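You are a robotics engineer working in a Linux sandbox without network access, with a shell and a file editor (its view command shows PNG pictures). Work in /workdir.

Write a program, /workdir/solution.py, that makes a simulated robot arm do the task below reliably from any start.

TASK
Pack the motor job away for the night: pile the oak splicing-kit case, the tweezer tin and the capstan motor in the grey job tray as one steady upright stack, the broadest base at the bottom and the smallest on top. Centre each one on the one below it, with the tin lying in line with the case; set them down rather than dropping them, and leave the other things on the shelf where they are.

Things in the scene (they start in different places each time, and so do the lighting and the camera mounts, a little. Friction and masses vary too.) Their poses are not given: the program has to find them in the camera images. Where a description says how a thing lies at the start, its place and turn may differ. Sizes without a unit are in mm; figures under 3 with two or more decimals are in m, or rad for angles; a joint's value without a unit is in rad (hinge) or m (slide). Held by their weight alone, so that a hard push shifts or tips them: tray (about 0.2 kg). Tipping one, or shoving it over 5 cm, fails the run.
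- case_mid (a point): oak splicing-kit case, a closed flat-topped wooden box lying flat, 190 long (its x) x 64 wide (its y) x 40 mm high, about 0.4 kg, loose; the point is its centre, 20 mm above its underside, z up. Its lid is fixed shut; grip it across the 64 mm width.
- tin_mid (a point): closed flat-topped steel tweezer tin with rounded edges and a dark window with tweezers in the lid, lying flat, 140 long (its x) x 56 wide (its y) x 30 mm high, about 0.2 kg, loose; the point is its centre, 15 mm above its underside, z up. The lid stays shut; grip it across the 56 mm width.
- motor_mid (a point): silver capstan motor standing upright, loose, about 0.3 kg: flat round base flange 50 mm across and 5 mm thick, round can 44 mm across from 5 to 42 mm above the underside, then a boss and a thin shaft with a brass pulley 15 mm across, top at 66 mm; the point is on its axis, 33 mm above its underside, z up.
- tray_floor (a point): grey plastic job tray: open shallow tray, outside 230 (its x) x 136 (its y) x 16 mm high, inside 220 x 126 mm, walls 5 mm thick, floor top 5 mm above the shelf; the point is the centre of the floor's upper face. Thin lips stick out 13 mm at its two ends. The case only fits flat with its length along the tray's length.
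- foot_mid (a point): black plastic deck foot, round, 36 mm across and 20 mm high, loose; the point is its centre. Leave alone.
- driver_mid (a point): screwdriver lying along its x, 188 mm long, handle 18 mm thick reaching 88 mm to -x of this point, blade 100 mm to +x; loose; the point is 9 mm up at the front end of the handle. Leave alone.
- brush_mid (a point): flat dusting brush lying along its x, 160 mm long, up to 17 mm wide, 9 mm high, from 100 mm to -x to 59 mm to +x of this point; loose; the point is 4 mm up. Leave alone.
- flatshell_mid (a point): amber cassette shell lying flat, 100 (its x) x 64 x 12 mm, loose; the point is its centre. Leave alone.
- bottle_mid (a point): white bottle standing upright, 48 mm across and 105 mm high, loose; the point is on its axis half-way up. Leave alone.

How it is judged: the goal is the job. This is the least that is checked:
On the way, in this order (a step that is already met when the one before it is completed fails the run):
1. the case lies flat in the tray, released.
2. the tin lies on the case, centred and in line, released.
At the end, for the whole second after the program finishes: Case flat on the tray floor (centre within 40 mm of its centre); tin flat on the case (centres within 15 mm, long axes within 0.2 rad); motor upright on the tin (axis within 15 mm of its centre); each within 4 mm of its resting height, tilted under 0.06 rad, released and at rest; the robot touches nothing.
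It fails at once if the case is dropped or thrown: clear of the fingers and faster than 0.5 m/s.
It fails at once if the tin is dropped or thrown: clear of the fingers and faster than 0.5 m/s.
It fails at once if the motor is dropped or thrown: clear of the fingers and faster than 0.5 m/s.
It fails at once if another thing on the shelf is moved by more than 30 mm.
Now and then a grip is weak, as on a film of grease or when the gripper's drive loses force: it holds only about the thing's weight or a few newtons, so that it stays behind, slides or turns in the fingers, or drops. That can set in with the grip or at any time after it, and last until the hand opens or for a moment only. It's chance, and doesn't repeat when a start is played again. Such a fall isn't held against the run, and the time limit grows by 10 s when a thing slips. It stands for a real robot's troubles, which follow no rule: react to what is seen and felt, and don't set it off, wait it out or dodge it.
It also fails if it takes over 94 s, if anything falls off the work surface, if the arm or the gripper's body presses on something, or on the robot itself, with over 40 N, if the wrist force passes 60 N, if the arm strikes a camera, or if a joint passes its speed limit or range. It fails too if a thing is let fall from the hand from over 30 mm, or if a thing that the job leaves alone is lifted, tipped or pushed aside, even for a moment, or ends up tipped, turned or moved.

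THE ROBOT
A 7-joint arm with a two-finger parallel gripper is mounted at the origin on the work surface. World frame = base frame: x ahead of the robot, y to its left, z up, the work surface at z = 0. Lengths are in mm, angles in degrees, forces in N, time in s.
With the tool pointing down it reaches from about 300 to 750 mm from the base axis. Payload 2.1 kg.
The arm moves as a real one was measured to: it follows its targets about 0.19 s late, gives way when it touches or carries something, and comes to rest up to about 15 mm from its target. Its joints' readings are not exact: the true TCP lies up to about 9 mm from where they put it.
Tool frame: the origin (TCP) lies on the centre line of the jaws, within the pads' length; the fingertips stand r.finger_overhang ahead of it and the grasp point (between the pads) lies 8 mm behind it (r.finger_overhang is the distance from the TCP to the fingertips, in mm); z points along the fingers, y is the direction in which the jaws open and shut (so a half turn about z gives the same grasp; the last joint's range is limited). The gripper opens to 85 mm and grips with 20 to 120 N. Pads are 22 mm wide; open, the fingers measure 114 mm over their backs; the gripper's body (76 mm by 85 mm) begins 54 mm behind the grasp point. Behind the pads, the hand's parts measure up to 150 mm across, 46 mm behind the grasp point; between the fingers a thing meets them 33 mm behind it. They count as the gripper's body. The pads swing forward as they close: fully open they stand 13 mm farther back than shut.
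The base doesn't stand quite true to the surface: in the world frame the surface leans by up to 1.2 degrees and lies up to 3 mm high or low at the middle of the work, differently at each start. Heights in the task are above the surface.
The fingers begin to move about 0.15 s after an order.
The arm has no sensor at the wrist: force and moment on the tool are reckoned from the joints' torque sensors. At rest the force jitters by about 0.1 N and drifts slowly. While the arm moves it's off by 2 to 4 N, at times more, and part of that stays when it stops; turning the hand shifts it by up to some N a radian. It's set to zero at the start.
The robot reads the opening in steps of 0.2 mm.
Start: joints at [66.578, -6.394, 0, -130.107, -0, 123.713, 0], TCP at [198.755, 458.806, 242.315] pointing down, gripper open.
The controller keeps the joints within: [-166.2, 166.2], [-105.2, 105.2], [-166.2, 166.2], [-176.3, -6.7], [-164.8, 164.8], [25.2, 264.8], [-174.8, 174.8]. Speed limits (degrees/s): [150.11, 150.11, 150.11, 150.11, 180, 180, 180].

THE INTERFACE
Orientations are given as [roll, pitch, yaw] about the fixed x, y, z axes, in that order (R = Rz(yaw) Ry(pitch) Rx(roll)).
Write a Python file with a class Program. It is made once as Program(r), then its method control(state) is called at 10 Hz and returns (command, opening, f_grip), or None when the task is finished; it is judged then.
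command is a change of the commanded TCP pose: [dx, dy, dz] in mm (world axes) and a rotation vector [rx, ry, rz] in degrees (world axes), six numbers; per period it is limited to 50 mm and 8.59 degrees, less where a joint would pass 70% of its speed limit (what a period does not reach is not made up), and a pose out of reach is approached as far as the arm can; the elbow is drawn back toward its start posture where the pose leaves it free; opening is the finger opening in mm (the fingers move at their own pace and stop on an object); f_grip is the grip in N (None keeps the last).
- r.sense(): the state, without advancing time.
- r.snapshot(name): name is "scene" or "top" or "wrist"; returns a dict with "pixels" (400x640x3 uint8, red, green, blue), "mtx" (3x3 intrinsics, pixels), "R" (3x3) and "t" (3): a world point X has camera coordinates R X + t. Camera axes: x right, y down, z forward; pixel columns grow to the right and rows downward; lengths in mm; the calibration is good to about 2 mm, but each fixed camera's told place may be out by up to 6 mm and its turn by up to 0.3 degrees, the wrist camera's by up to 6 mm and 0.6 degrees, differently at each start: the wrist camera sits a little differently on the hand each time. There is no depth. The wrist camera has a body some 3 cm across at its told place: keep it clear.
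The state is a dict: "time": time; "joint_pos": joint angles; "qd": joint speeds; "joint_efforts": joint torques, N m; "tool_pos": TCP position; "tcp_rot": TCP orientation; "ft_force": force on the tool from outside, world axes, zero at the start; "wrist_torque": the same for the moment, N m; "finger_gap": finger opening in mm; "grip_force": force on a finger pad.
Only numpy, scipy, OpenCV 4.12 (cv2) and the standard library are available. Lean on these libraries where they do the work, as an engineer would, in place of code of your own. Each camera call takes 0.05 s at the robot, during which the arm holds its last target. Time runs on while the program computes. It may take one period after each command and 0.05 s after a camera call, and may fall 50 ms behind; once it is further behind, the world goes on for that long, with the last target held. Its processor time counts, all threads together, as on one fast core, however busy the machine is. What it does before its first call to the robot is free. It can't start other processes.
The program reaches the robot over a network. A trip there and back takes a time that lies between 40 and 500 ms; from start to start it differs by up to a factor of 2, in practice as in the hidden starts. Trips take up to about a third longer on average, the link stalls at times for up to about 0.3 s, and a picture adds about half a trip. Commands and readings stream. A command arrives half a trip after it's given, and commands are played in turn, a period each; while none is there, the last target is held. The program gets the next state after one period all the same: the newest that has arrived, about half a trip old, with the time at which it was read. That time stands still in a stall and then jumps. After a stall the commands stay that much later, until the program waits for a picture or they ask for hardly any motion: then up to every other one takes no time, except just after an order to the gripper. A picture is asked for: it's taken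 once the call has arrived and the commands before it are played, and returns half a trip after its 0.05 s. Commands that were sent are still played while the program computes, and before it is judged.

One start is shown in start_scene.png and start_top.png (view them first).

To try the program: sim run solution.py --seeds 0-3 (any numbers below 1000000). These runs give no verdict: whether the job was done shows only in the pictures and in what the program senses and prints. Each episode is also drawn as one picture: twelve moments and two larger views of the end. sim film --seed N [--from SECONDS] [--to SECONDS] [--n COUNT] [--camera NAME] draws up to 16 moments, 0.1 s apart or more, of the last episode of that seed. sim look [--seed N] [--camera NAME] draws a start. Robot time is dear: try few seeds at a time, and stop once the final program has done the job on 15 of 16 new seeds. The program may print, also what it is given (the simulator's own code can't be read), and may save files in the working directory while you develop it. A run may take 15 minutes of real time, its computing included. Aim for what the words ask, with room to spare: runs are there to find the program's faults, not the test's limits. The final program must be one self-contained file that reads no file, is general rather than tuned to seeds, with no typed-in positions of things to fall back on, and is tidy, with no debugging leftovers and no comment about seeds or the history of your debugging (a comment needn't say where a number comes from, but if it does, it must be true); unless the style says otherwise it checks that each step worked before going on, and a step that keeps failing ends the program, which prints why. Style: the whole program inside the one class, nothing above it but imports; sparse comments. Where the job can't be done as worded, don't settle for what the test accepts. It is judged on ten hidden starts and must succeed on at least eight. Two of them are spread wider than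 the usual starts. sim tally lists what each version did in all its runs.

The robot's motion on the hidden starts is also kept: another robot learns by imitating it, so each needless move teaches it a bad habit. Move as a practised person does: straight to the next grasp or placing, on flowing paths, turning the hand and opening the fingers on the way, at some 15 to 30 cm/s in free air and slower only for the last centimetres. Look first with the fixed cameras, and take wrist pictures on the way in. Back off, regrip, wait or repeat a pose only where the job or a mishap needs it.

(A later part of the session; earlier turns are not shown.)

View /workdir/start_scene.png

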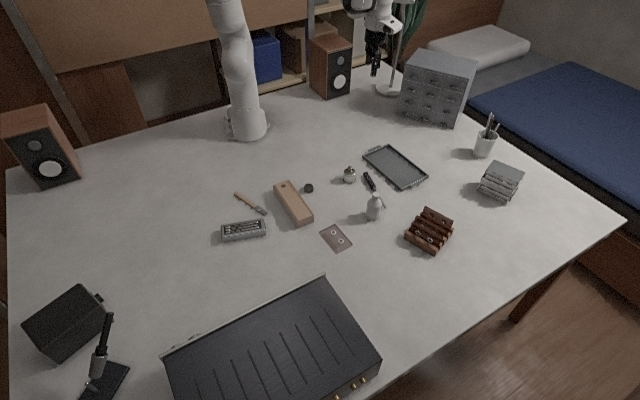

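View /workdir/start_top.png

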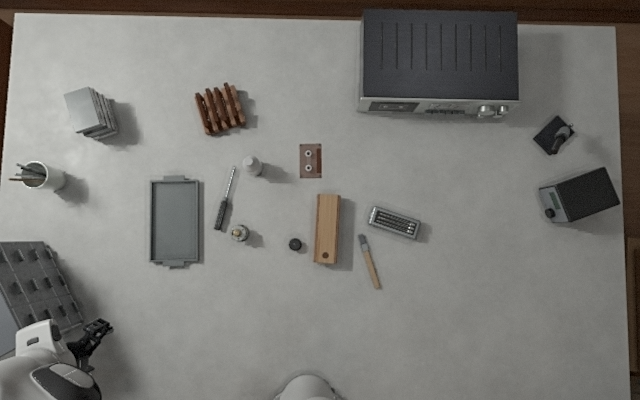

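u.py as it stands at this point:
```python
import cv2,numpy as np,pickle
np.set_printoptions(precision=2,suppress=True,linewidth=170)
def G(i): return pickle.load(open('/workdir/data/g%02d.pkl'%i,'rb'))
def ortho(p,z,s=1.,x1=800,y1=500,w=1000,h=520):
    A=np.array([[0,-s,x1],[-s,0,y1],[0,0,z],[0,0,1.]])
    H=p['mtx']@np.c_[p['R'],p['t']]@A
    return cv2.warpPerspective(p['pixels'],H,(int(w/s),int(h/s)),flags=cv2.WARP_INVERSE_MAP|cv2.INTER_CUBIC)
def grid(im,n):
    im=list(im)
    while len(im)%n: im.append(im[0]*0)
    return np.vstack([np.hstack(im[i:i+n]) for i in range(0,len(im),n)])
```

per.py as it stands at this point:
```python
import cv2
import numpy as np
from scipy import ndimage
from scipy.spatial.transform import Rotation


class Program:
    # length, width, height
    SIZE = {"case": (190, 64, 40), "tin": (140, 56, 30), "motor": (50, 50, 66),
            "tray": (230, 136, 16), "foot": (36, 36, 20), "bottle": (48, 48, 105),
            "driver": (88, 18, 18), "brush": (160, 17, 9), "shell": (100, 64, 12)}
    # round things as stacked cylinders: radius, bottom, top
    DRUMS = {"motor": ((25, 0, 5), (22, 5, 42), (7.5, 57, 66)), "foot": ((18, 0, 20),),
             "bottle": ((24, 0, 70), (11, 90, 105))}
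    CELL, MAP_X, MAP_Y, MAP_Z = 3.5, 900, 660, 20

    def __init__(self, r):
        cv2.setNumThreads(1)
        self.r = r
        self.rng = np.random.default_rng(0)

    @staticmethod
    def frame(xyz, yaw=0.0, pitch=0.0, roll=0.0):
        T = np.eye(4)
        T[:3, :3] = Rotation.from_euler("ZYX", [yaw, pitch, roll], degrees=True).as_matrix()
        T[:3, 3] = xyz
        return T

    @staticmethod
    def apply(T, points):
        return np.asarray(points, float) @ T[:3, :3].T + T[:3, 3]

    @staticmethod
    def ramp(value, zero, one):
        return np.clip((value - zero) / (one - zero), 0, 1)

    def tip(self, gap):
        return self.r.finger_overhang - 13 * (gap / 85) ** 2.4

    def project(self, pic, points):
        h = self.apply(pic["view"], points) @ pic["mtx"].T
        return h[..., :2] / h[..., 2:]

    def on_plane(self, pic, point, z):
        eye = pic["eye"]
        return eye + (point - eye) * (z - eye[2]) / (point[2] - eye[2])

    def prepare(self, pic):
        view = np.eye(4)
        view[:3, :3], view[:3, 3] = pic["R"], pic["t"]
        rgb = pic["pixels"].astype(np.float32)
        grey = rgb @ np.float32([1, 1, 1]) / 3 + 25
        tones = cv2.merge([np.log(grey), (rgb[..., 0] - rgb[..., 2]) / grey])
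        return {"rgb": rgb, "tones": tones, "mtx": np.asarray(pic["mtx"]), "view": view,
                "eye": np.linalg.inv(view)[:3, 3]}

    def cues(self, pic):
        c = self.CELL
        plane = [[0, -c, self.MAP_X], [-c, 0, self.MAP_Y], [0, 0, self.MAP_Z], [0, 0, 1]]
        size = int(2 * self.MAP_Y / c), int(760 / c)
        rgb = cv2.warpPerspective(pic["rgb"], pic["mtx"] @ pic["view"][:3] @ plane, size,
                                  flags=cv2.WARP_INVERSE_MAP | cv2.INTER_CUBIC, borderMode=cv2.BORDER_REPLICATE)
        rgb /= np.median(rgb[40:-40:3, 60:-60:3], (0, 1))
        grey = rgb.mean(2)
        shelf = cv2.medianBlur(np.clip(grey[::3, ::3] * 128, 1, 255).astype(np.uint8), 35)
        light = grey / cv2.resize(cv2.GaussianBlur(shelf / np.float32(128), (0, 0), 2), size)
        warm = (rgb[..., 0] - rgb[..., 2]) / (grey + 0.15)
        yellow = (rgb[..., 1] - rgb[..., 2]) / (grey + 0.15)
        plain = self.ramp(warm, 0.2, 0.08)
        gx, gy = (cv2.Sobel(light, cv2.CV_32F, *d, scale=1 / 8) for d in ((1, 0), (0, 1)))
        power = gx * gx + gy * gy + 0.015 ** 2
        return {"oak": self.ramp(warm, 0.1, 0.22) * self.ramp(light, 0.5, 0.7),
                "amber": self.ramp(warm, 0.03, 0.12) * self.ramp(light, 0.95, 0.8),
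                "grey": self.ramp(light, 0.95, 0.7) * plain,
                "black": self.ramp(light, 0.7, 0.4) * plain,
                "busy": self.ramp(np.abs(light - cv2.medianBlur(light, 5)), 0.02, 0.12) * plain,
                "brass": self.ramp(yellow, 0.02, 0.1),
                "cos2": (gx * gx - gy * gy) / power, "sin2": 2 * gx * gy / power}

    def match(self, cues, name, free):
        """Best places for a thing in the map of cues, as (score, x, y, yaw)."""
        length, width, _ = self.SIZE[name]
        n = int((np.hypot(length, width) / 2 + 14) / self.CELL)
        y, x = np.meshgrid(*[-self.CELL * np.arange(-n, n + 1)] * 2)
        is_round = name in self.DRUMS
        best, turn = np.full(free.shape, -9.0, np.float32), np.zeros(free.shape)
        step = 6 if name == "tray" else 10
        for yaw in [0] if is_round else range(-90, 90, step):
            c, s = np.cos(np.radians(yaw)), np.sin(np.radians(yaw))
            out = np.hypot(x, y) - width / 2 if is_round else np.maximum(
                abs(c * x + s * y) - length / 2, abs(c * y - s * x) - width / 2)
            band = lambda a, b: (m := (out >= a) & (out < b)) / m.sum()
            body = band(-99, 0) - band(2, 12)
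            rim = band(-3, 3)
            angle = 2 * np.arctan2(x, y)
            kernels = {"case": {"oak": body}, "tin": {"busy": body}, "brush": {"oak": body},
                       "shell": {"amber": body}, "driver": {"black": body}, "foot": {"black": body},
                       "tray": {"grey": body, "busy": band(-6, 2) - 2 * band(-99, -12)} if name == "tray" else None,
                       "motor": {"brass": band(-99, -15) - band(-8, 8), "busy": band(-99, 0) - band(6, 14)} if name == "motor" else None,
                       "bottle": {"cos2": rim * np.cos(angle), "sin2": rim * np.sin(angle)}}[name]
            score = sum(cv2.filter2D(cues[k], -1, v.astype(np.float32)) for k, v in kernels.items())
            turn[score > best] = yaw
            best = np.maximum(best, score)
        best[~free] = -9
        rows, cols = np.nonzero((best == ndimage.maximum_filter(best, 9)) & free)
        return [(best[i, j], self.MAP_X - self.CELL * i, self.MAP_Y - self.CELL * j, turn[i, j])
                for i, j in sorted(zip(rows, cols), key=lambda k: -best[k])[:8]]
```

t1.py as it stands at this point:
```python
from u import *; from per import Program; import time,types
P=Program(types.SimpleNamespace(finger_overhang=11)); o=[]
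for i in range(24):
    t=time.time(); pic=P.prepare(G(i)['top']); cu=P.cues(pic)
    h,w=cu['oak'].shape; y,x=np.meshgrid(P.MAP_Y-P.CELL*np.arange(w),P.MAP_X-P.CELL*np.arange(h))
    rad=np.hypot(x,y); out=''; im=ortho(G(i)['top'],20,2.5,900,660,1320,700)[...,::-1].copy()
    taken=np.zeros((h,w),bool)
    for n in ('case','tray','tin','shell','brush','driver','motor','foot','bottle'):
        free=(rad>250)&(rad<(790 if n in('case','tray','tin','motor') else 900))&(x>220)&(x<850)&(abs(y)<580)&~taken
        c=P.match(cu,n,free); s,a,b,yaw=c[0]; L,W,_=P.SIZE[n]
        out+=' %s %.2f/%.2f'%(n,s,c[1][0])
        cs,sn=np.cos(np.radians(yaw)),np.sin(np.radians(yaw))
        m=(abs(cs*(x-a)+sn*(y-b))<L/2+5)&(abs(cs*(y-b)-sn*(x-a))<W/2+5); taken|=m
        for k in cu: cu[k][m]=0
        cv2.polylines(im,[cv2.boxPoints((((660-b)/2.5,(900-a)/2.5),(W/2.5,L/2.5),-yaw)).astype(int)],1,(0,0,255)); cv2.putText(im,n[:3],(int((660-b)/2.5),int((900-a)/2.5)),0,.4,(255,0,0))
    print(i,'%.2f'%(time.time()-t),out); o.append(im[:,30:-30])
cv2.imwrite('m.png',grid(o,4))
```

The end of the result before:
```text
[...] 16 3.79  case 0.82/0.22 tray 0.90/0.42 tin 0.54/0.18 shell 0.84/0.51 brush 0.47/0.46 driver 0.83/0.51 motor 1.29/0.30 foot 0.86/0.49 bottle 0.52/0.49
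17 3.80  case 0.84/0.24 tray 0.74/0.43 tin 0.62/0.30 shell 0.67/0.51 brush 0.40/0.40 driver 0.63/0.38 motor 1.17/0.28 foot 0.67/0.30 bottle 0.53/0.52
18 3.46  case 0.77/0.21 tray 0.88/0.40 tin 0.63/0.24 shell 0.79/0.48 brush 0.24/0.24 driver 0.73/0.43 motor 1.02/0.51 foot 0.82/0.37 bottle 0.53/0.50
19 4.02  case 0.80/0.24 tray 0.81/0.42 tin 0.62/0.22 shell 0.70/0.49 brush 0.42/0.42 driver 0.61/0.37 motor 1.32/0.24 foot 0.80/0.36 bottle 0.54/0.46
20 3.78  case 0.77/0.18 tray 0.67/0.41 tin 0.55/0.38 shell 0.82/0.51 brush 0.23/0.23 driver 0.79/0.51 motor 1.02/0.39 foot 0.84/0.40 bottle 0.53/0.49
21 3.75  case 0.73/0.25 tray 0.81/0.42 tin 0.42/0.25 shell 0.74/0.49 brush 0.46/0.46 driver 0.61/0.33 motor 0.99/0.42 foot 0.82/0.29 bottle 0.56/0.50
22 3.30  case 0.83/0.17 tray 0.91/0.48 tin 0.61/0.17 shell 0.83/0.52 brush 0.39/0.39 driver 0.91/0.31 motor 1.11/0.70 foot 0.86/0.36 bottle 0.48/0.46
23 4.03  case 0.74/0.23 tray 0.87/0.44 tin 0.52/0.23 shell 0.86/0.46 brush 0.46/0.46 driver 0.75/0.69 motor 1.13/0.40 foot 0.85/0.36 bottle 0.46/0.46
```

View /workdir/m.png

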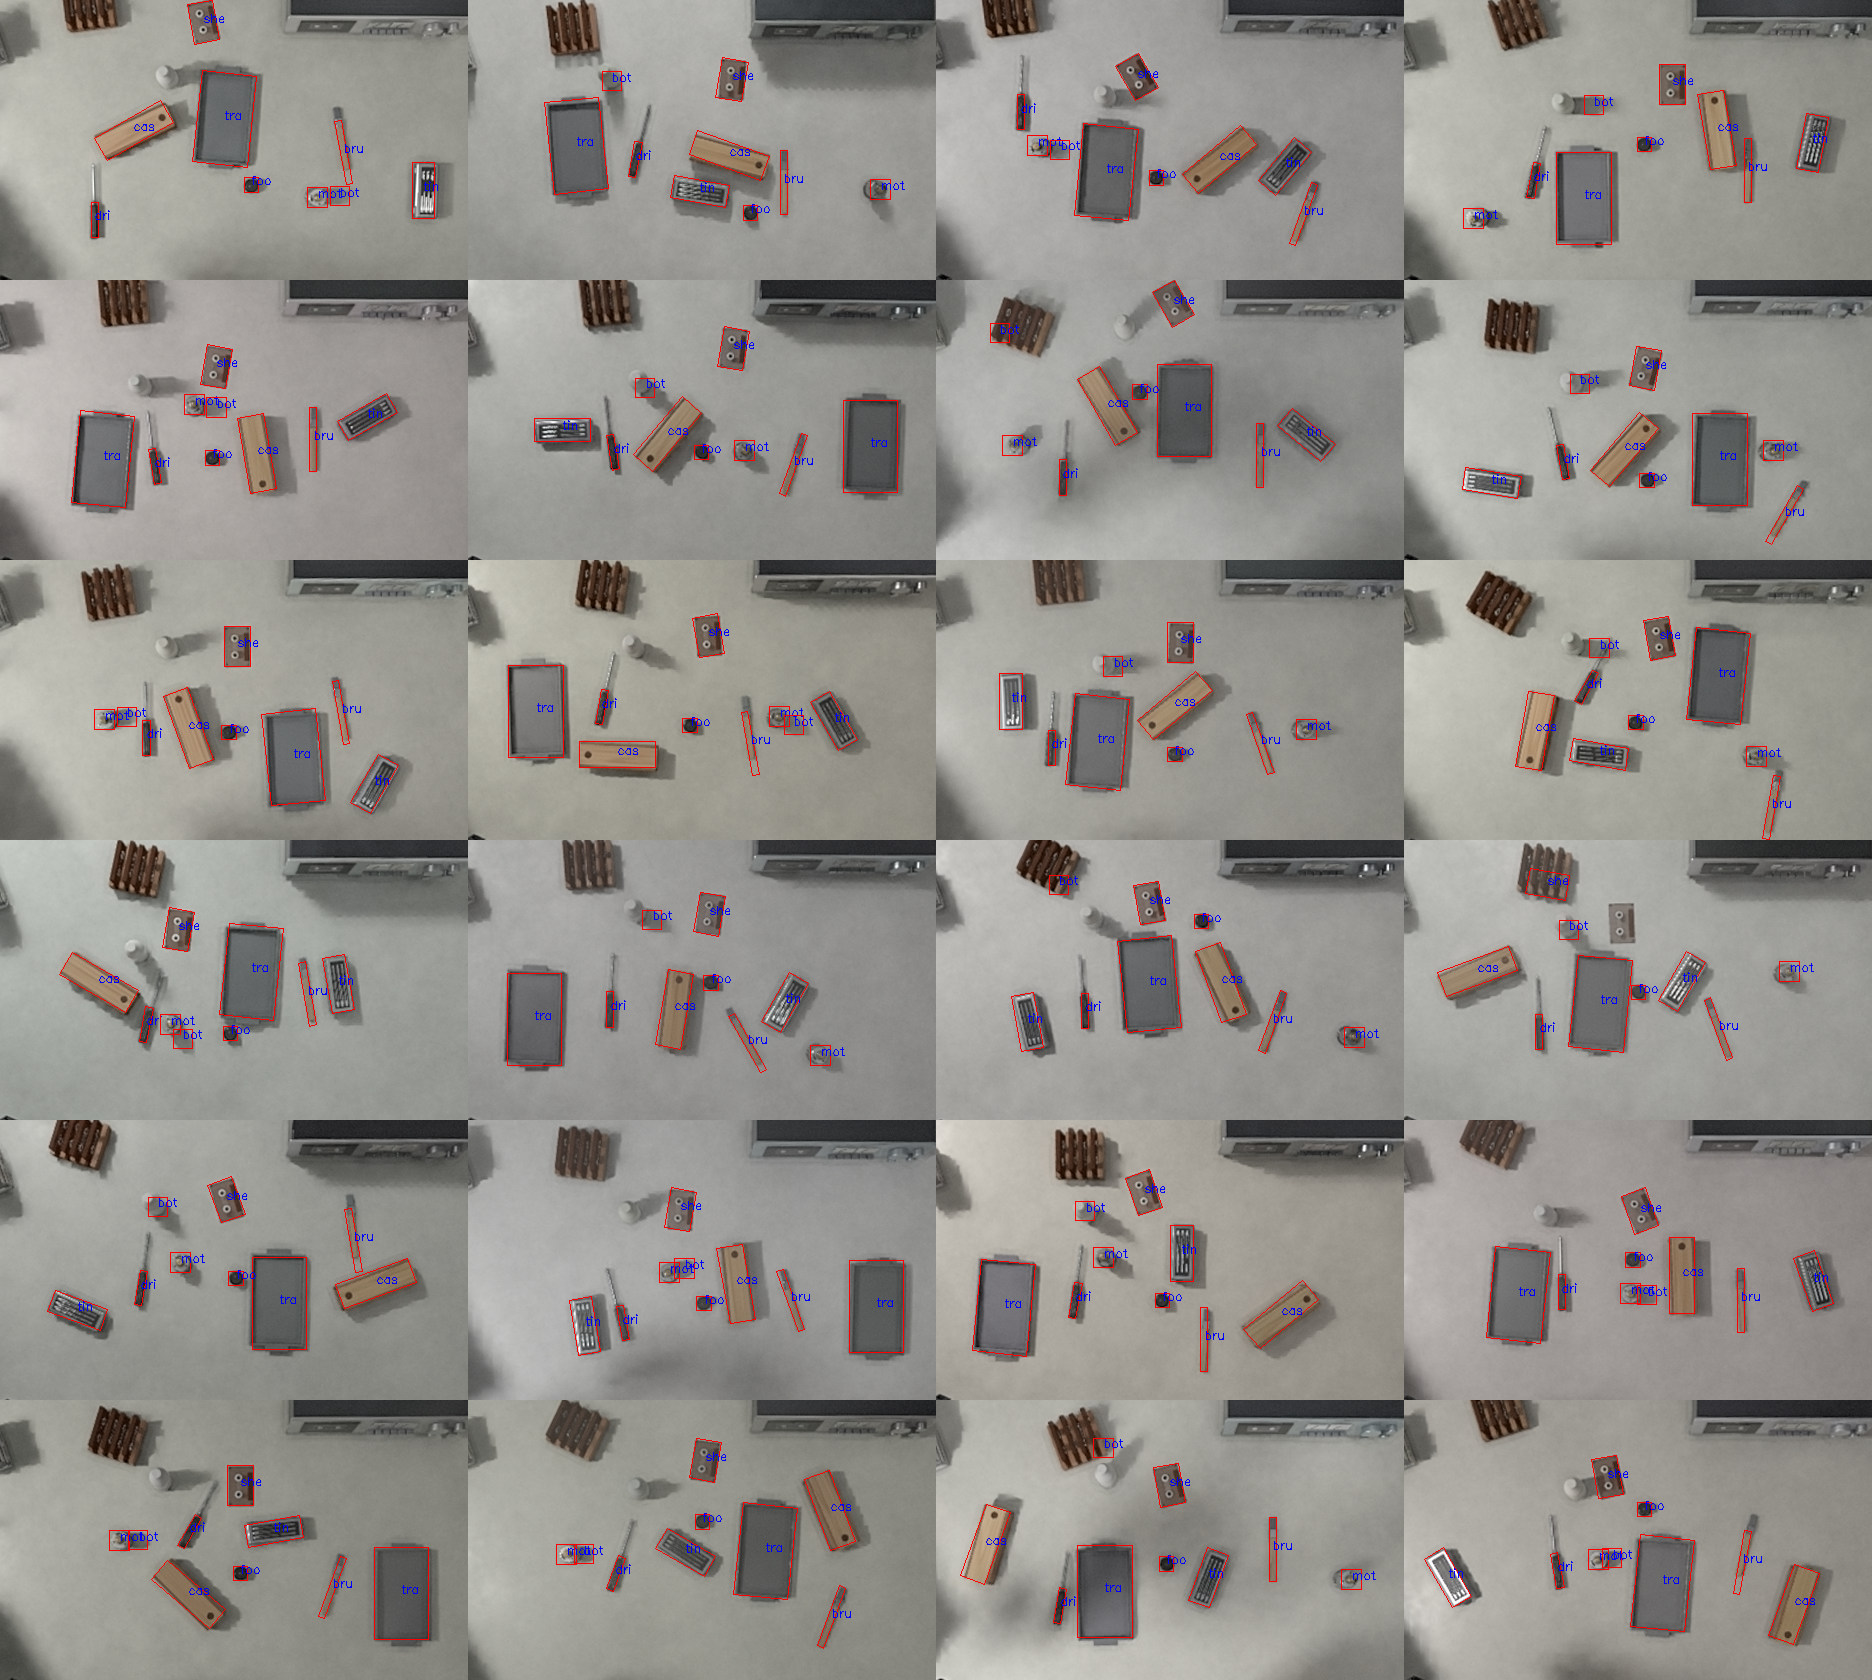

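```bash
cd /workdir; python3 - <<'E'
s=open('per.py').read()
s=s[:s.index('    def match(')]
s=s.replace('0.015 ** 2','0.012 ** 2').replace('"brush": (160, 17, 9), ','')
s=s.replace('''"cos2": (gx''','''"pale": self.ramp(light, 0.7, 0.95) * plain,
                "cos2": (gx''')
s+='''    def kernels(self, name, yaw):
        length, width, _ = self.SIZE[name]
        n = int((np.hypot(length, width) / 2 + 14) / self.CELL)
        y, x = np.meshgrid(*[-self.CELL * np.arange(-n, n + 1, dtype=np.float32)] * 2)
        c, s = np.cos(np.radians(yaw)), np.sin(np.radians(yaw))
        if name in self.DRUMS:
            out = np.hypot(x, y) - width / 2
        else:
            out = np.maximum(abs(c * x + s * y) - length / 2, abs(c * y - s * x) - width / 2)

        def band(inner, outer):
            inside = np.float32((out >= inner) & (out < outer))
            return inside / inside.sum()

        if name == "tray":
            return {"grey": band(-99, 0) - band(2, 12), "busy": band(-6, 2) - 2 * band(-99, -12)}
        if name == "motor":
            return {"brass": band(-99, -15) - band(-8, 8), "busy": band(-99, 0) - band(6, 14)}
        if name == "bottle":
            rim, angle = band(-2, 4), 2 * np.arctan2(x, y)
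            return {"cos2": rim * np.cos(angle), "sin2": rim * np.sin(angle), "pale": band(-99, -4) / 2}
        cue = {"case": "oak", "tin": "busy", "shell": "amber", "driver": "black", "foot": "black"}[name]
        return {cue: band(-99, 0) - band(2, 12)}

    def match(self, cues, name, free, count):
        """The likeliest places of a thing in the maps of cues, as (score, x, y, yaw)."""
        bank = {yaw: self.kernels(name, yaw) for yaw in ([0] if name in self.DRUMS else range(-90, 90, 10))}
        any_turn = sum(cv2.filter2D(cues[cue], -1, np.mean([k[cue] for k in bank.values()], 0)) for cue in bank[0])
        any_turn[~free] = -9
        peaks = np.argwhere((any_turn == cv2.dilate(any_turn, np.ones((9, 9)))) & free)
        found = []
        for i, j in peaks[np.argsort(-any_turn[tuple(peaks.T)])[:count]]:
            slack = 0 if name in self.DRUMS else 8
            size = (len(next(iter(bank[0].values()))) + 2 * slack,) * 2
            crops = {cue: cv2.getRectSubPix(cues[cue], size, (float(j), float(i))) for cue in bank[0]}
            scores = np.array([sum(cv2.matchTemplate(crops[cue], k[cue], cv2.TM_CCORR) for cue in k)
                               for k in bank.values()])
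            turn, di, dj = np.unravel_index(scores.argmax(), scores.shape)
            found.append((scores.max(), self.MAP_X - self.CELL * (i + di - slack),
                          self.MAP_Y - self.CELL * (j + dj - slack), list(bank)[turn]))
        return sorted(found, reverse=True)

    @staticmethod
    def polyline(corners, step):
        """Points along straight edges, each with the edge's direction."""
        rows = []
        for a, b in zip(np.array(corners[:-1], float), np.array(corners[1:], float)):
            length = np.linalg.norm(b - a)
            n = max(2, round(length / step))
            rows += [[*(a + (b - a) * (i + 0.5) / n), *((b - a) / length)] for i in range(n)]
        return np.array(rows)

    def outline(self, name, eye):
        """The edges of a thing that show from a point in its own frame."""
        length, width, height = self.SIZE[name]
        parts = []
        if name in self.DRUMS:
            facing = np.arctan2(eye[1], eye[0])
            for radius, bottom, top in self.DRUMS[name]:
                a = facing + np.linspace(-np.pi, np.pi, int(radius * 1.4), endpoint=False)
                ring = np.c_[radius * np.cos(a), radius * np.sin(a), 0 * a, -np.sin(a), np.cos(a), 0 * a]
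                parts += [ring + [0, 0, top, 0, 0, 0], ring[np.cos(a - facing) > 0.2] + [0, 0, bottom, 0, 0, 0]]
                reach = np.hypot(*eye[:2])
                if reach > 0.25 * eye[2] and top - bottom > 15:
                    for b in facing + np.arccos(radius / reach) * np.array([-1, 1]):
                        x, y = radius * np.cos(b), radius * np.sin(b)
                        parts.append(self.polyline([(x, y, bottom), (x, y, top)], 6))
            edges = np.vstack(parts)
            for radius, bottom, top in self.DRUMS[name]:
                for z in np.linspace(bottom + 0.1, top, 6):
                    p = edges[:, :3]
                    through = p + (eye - p) * (z - p[:, 2:]) / (eye[2] - p[:, 2:])
                    edges = edges[(p[:, 2] >= z) | (np.hypot(*through[:, :2].T) > radius - 0.5)]
            return edges
        corners = np.array([(1, 1), (-1, 1), (-1, -1), (1, -1), (1, 1)]) * (length / 2, width / 2)
        step = length / 22
        for a, b in zip(corners, corners[1:]):
            middle = (a + b) / 2
            parts.append(self.polyline([(*a, height), (*b, height)], step))
            if (eye[:2] - middle) @ middle > 0:
                parts.append(self.polyline([(*a, 0), (*b, 0)], step))
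        return np.vstack(parts)

    def fit(self, pic, edges, pose, spread, passes=2):
        """Move a model until its edges lie on the picture's; spread bounds x, y, z, yaw, pitch and roll."""
        spread = np.array([*spread, 0, 0, 0][:6], float)
        total, reach = np.zeros(6), spread
        for _ in range(passes):
            pixels = lambda d, p=edges[:, :3]: self.project(pic, self.apply(pose @ self.frame(d[:3], *d[3:]), p))
            uv = pixels(total)
            along = pixels(total, edges[:, :3] + edges[:, 3:]) - uv
            along /= np.linalg.norm(along, axis=1, keepdims=True)
            across = along[:, ::-1] * (1, -1)
            gain = np.array([((pixels(total + d) - uv) * across).sum(1) for d in np.eye(6)])
            span = int(np.clip(np.linalg.norm(gain.T * reach, axis=1).max(), 4, 70)) + 2
            grid = np.float32(uv[:, None] + across[:, None] * np.arange(-span, span + 0.1, 0.5)[:, None])
            strips = sum(cv2.remap(pic["tones"], grid + np.float32(k * along[:, None]), None, cv2.INTER_LINEAR,
                                   borderMode=cv2.BORDER_REPLICATE) for k in (-2, -1, 0, 1, 2)) / 5
            slope = 2 * ndimage.gaussian_filter1d(strips, 1.4, axis=1, order=1)
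            strength = np.hypot(slope[..., 0], 2 * slope[..., 1])
            proof = strength / (strength + 0.04)
            proof -= 0.7 * ndimage.gaussian_filter1d(proof, 10, axis=1)
            shown = (uv > 2).all(1) & (uv < (638, 398)).all(1)
            if "fingers" in pic:
                u, v = np.clip(uv, 0, (639, 399)).astype(int).T
                shown &= pic["fingers"][v, u] == 0
            if shown.sum() < 8:
                return pose, 0.0
            proof, gain = proof[shown], gain[:, shown]
            rows = np.arange(len(proof))
            swarm = self.rng.uniform(-1, 1, (1200, 6)) * reach
            for width in np.geomspace(max(span / 7, 1), 0.3, 7):
                table = ndimage.gaussian_filter1d(proof, 2 * width, axis=1)
                cols = np.clip(2 * (swarm @ gain + span) + 0.5, 0, 4 * span).astype(int)
                score = table[rows, cols].mean(1)
                cost = 0.03 / (1 + width) * (((total + swarm) / (spread + 1e-9)) ** 2).sum(1)
                elite = np.argsort(cost - score)[:40]
                best, quality, kept = swarm[elite[0]], score[elite[0]], swarm[elite]
                jitter = np.minimum(reach / 3, 0.6 * width / (np.sqrt((gain ** 2).mean(1)) + 1e-9))
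                mixes = kept[self.rng.integers(40, size=(3, 400))]
                swarm = np.vstack([kept, mixes[0] + 0.4 * (mixes[1] - mixes[2]) + self.rng.normal(size=(400, 6)) * jitter])
            total, reach = total + best, reach / 5
        return pose @ self.frame(total[:3], *total[3:]), quality

    def refine(self, pic, name, pose, spread, passes=2):
        return self.fit(pic, self.outline(name, self.apply(np.linalg.inv(pose), pic["eye"])), pose, spread, passes)

    def pads(self, gap):
        z, y = self.tip(gap), gap / 2
        parts = [self.polyline([(-11, s * (y + 7), z - 30), (-11, s * (y + 7), z), (-11, s * y, z), (11, s * y, z)], 1.5)
                 for s in (-1, 1)]
        return np.vstack(parts + [self.polyline([(11, -y, z - 3), (11, -y, z - 30)], 1.5)])
'''
open('per.py','w').write(s)
E
cat >> u.py <<'E'
def draw(P,pic,edges,pose,im=None,k=1,col=(0,0,255)):
    if im is None: im=cv2.resize(pic['rgb'][...,::-1].astype('u1'),None,fx=k,fy=k,interpolation=cv2.INTER_CUBIC)
    for u in P.project(pic,P.apply(pose,edges[:,:3])): cv2.circle(im,tuple(np.round((u+.5)*k-.5).astype(int).tolist()),1,col,-1)
    return im
E
cat > t1.py <<'E'
from u import *; from per import Program; import time,types
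P=Program(types.SimpleNamespace(finger_overhang=11)); o=[]
for i in range(24):
    t=time.time(); pic=P.prepare(G(i)['top']); sc=P.prepare(G(i)['scene']); cu=P.cues(pic)
    h,w=cu['oak'].shape; y,x=np.meshgrid(P.MAP_Y-P.CELL*np.arange(w),P.MAP_X-P.CELL*np.arange(h))
    rad=np.hypot(x,y); out=''; im=ortho(G(i)['top'],20,2.5,900,660,1320,700)[...,::-1].copy()
    taken=np.zeros((h,w),bool)
    for n in ('case','tray','tin','shell','driver','motor','foot','bottle'):
        free=(rad>250)&(rad<(790 if n in('case','tray','tin','motor') else 900))&(x>220)&(x<850)&(abs(y)<580)&~taken
        c=P.match(cu,n,free,8 if n=='bottle' else 3)
        if n=='bottle':
            t1=time.time()-t;d=[]
            for s,a,b,yaw in c:
                T=P.frame([*P.on_plane(pic,np.array([a,b,20]),60)[:2],0])
                T,q=P.refine(pic,n,T,(8,8,0),1); q2=P.refine(sc,n,T,(14,14,0),1)[1]
                d.append((s/3+q+q2,a,b,0,s,q,q2))
            k=np.argmax([e[0] for e in d]);c=sorted(d,reverse=True); out+=str(k)+str(np.array(c[0][4:]))+str(np.array(c[1][4:]))
        s,a,b,yaw=c[0][:4]; L,W,_=P.SIZE[n]
        out+=' %s %.2f/%.2f'%(n,s,c[1][0])
        cs,sn=np.cos(np.radians(yaw)),np.sin(np.radians(yaw))
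        m=(abs(cs*(x-a)+sn*(y-b))<L/2+5)&(abs(cs*(y-b)-sn*(x-a))<W/2+5); taken|=m
        for k in cu: cu[k][m]=0
        cv2.polylines(im,[cv2.boxPoints((((660-b)/2.5,(900-a)/2.5),(W/2.5,L/2.5),-yaw)).astype(int)],1,(0,0,255)); cv2.putText(im,n[:3],(int((660-b)/2.5),int((900-a)/2.5)),0,.4,(255,0,0))
    print(i,'%.2f %.2f'%(t1,time.time()-t),out); o.append(im[:,30:-30])
cv2.imwrite('m.png',grid(o,4))
o=[]
for i in range(24):
    d=G(i);pic=P.prepare(d['wrist']);st=d['st'];T=P.frame(st['tool_pos'],*st['tcp_rot'][::-1]);e=P.pads(85)
    t=time.time();F,q=P.fit(pic,e,T,(9,9,9,1));D=np.linalg.inv(T)@F
    print(i,D[:3,3],'%.2f q %.2f t %.3f'%(np.degrees(D[1,0]),q,time.time()-t))
    o.append(draw(P,pic,e,F,k=2)[480:760,400:1240])
cv2.imwrite('m2.png',grid(o[:12],2))
E
OMP_NUM_THREADS=1 python3 t1.py
```

View /workdir/m.png

View /workdir/m2.png

```text
0 1.59 1.76  case 0.80/0.80 tray 0.61/0.27 tin 0.41/0.35 shell 0.71/0.51 driver 0.69/0.69 motor 1.22/0.83 foot 0.86/0.340[0.86 0.32 0.32][0.81 0.2  0.17] bottle 0.92/0.64
1 1.63 1.86  case 0.78/0.61 tray 0.80/0.76 tin 0.64/0.60 shell 0.84/0.51 driver 0.83/0.35 motor 1.05/0.90 foot 0.90/0.562[0.79 0.2  0.13][0.73 0.12 0.2 ] bottle 0.59/0.56
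2 1.35 1.48  case 0.80/0.67 tray 0.69/0.53 tin 0.56/0.51 shell 0.87/0.51 driver 0.70/0.33 motor 1.16/0.88 foot 0.85/0.401[0.76 0.09 0.22][0.76 0.1  0.18] bottle 0.56/0.53
3 1.33 1.53  case 0.85/0.67 tray 0.76/0.58 tin 0.64/0.23 shell 0.79/0.52 driver 0.69/0.69 motor 1.02/0.89 foot 0.85/0.480[0.82 0.29 0.31][0.8  0.14 0.23] bottle 0.87/0.64
4 1.54 1.70  case 0.86/0.86 tray 0.84/0.63 tin 0.50/0.50 shell 0.80/0.50 driver 0.77/0.35 motor 1.21/0.86 foot 0.81/0.417[0.76 0.26 0.31][0.8  0.2  0.16] bottle 0.82/0.63
5 1.40 1.58  case 0.81/0.66 tray 0.64/0.64 tin 0.60/0.51 shell 0.58/0.50 driver 0.84/0.64 motor 1.26/0.85 foot 0.74/0.406[0.76 0.17 0.14][0.76 0.12 0.17] bottle 0.56/0.55
6 1.32 1.51  case 0.89/0.72 tray 0.85/0.64 tin 0.51/0.49 shell 0.80/0.51 driver 0.82/0.82 motor 0.77/0.73 foot 0.73/0.331[0.79 0.2  0.18][0.81 0.11 0.21] bottle 0.64/0.59
7 1.50 1.67  case 0.80/0.66 tray 0.79/0.58 tin 0.53/0.41 shell 0.76/0.51 driver 0.76/0.76 motor 1.18/0.86 foot 0.86/0.411[0.77 0.26 0.33][0.76 0.13 0.22] bottle 0.85/0.61
8 1.42 1.58  case 0.88/0.69 tray 0.74/0.57 tin 0.50/0.39 shell 0.80/0.53 driver 0.74/0.39 motor 1.06/0.78 foot 0.82/0.360[0.79 0.19 0.29][0.78 0.19 0.17] bottle 0.74/0.62
9 1.17 1.32  case 0.82/0.82 tray 0.83/0.58 tin 0.49/0.41 shell 0.82/0.52 driver 0.70/0.42 motor 1.11/0.77 foot 0.81/0.294[0.74 0.25 0.28][0.78 0.12 0.15] bottle 0.78/0.53
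10 1.37 1.56  case 0.89/0.72 tray 0.65/0.48 tin 0.57/0.44 shell 0.73/0.51 driver 0.57/0.57 motor 0.95/0.87 foot 0.74/0.330[0.77 0.26 0.29][0.71 0.15 0.17] bottle 0.81/0.56
11 1.38 1.55  case 0.84/0.84 tray 0.70/0.52 tin 0.55/0.55 shell 0.87/0.53 driver 0.72/0.47 motor 1.18/0.87 foot 0.82/0.331[0.79 0.16 0.21][0.74 0.12 0.19] bottle 0.63/0.55
12 1.61 1.81  case 0.85/0.67 tray 0.69/0.69 tin 0.58/0.50 shell 0.84/0.51 driver 0.67/0.67 motor 1.16/0.79 foot 0.81/0.467[0.75 0.2  0.21][0.76 0.13 0.18] bottle 0.66/0.56
13 1.43 1.59  case 0.83/0.83 tray 0.90/0.66 tin 0.64/0.64 shell 0.56/0.49 driver 0.74/0.74 motor 1.14/0.78 foot 0.80/0.261[0.73 0.21 0.2 ][0.81 0.13 0.15] bottle 0.65/0.54
14 1.49 1.68  case 0.78/0.63 tray 0.77/0.57 tin 0.38/0.37 shell 0.84/0.51 driver 0.84/0.67 motor 1.00/0.87 foot 0.87/0.446[0.74 0.17 0.17][0.77 0.15 0.14] bottle 0.59/0.54
15 1.49 1.72  case 0.85/0.68 tray 0.74/0.21 tin 0.54/0.54 shell 0.51/0.50 driver 0.73/0.72 motor 0.82/0.71 foot 0.75/0.380[0.87 0.14 0.21][0.76 0.1  0.18] bottle 0.65/0.53
16 1.51 1.69  case 0.82/0.82 tray 0.90/0.64 tin 0.54/0.54 shell 0.84/0.51 driver 0.83/0.83 motor 1.29/0.85 foot 0.86/0.491[0.79 0.1  0.19][0.73 0.08 0.21] bottle 0.56/0.54
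17 1.35 1.50  case 0.84/0.84 tray 0.74/0.51 tin 0.48/0.47 shell 0.67/0.51 driver 0.63/0.63 motor 1.17/0.82 foot 0.67/0.301[0.77 0.11 0.2 ][0.74 0.13 0.17] bottle 0.56/0.54
18 1.37 1.55  case 0.77/0.64 tray 0.80/0.57 tin 0.63/0.20 shell 0.79/0.48 driver 0.73/0.73 motor 1.02/0.83 foot 0.82/0.371[0.78 0.19 0.17][0.81 0.11 0.17] bottle 0.62/0.56
19 1.42 1.62  case 0.80/0.80 tray 0.75/0.57 tin 0.62/0.49 shell 0.70/0.49 driver 0.61/0.60 motor 1.32/0.86 foot 0.80/0.364[0.71 0.24 0.28][0.72 0.07 0.21] bottle 0.76/0.52
20 1.53 1.70  case 0.77/0.64 tray 0.67/0.52 tin 0.55/0.47 shell 0.82/0.51 driver 0.79/0.32 motor 1.02/0.61 foot 0.84/0.401[0.77 0.27 0.31][0.73 0.16 0.18] bottle 0.83/0.59
21 1.25 1.44  case 0.73/0.57 tray 0.78/0.59 tin 0.42/0.35 shell 0.74/0.49 driver 0.61/0.29 motor 0.99/0.82 foot 0.82/0.291[0.8  0.12 0.21][0.86 0.11 0.16] bottle 0.59/0.56
22 1.38 1.55  case 0.83/0.65 tray 0.91/0.68 tin 0.61/0.61 shell 0.83/0.52 driver 0.91/0.31 motor 1.11/0.76 foot 0.86/0.362[0.86 0.21 0.32][0.86 0.14 0.16] bottle 0.82/0.59
23 1.34 1.56  case 0.74/0.55 tray 0.80/0.58 tin 0.39/0.37 shell 0.86/0.51 driver 0.75/0.71 motor 1.13/0.89 foot 0.85/0.400[0.87 0.28 0.34][0.83 0.2  0.15] bottle 0.91/0.63
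0 [ 6.64 -6.1   2.83] -0.18 q 0.36 t 0.034
1 [ 2.2   4.07 -2.98] -0.96 q 0.45 t 0.036
2 [ 4.5  -0.74 -1.82] -0.50 q 0.46 t 0.036
3 [-0.56 -0.08 -4.36] -0.98 q 0.45 t 0.038
4 [-1.54 -0.03  2.2 ] -0.97 q 0.46 t 0.029
5 [-4.63 -1.33 -0.02] -0.74 q 0.45 t 0.032
6 [ 3.16 -5.88  1.25] -0.06 q 0.38 t 0.030
7 [ 3.01 -2.24  4.03] -0.14 q 0.38 t 0.030
8 [ 5.04 -1.51  2.99] 0.09 q 0.38 t 0.035
9 [ 0.07 -2.41 -3.49] -0.91 q 0.44 t 0.028
10 [3.42 3.71 0.45] -0.74 q 0.44 t 0.031
11 [ 4.37 -1.59 -0.78] -0.63 q 0.45 t 0.030
12 [-1.76  0.38 -5.33] -1.08 q 0.46 t 0.036
13 [ 0.24 -3.02 -4.97] -0.68 q 0.46 t 0.028
14 [ 2.85 -1.48 -2.56] -1.00 q 0.46 t 0.033
15 [-1.27  5.41 -6.09] -0.92 q 0.45 t 0.030
16 [ 3.    1.   -5.44] -0.60 q 0.46 t 0.030
17 [-3.5   0.87 -6.28] -0.14 q 0.47 t 0.027
18 [ 3.63 -0.88 -6.02] -0.71 q 0.44 t 0.034
19 [ 1.43  3.09 -2.44] -0.31 q 0.44 t 0.026
20 [-0.34 -0.31 -4.48] -0.83 q 0.46 t 0.032
21 [-1.94 -0.1  -4.39] -0.60 q 0.47 t 0.031
22 [ 2.05 -0.82 -1.31] -0.60 q 0.47 t 0.020
23 [ 1.37 -0.66 -7.35] -0.50 q 0.47 t 0.018
```

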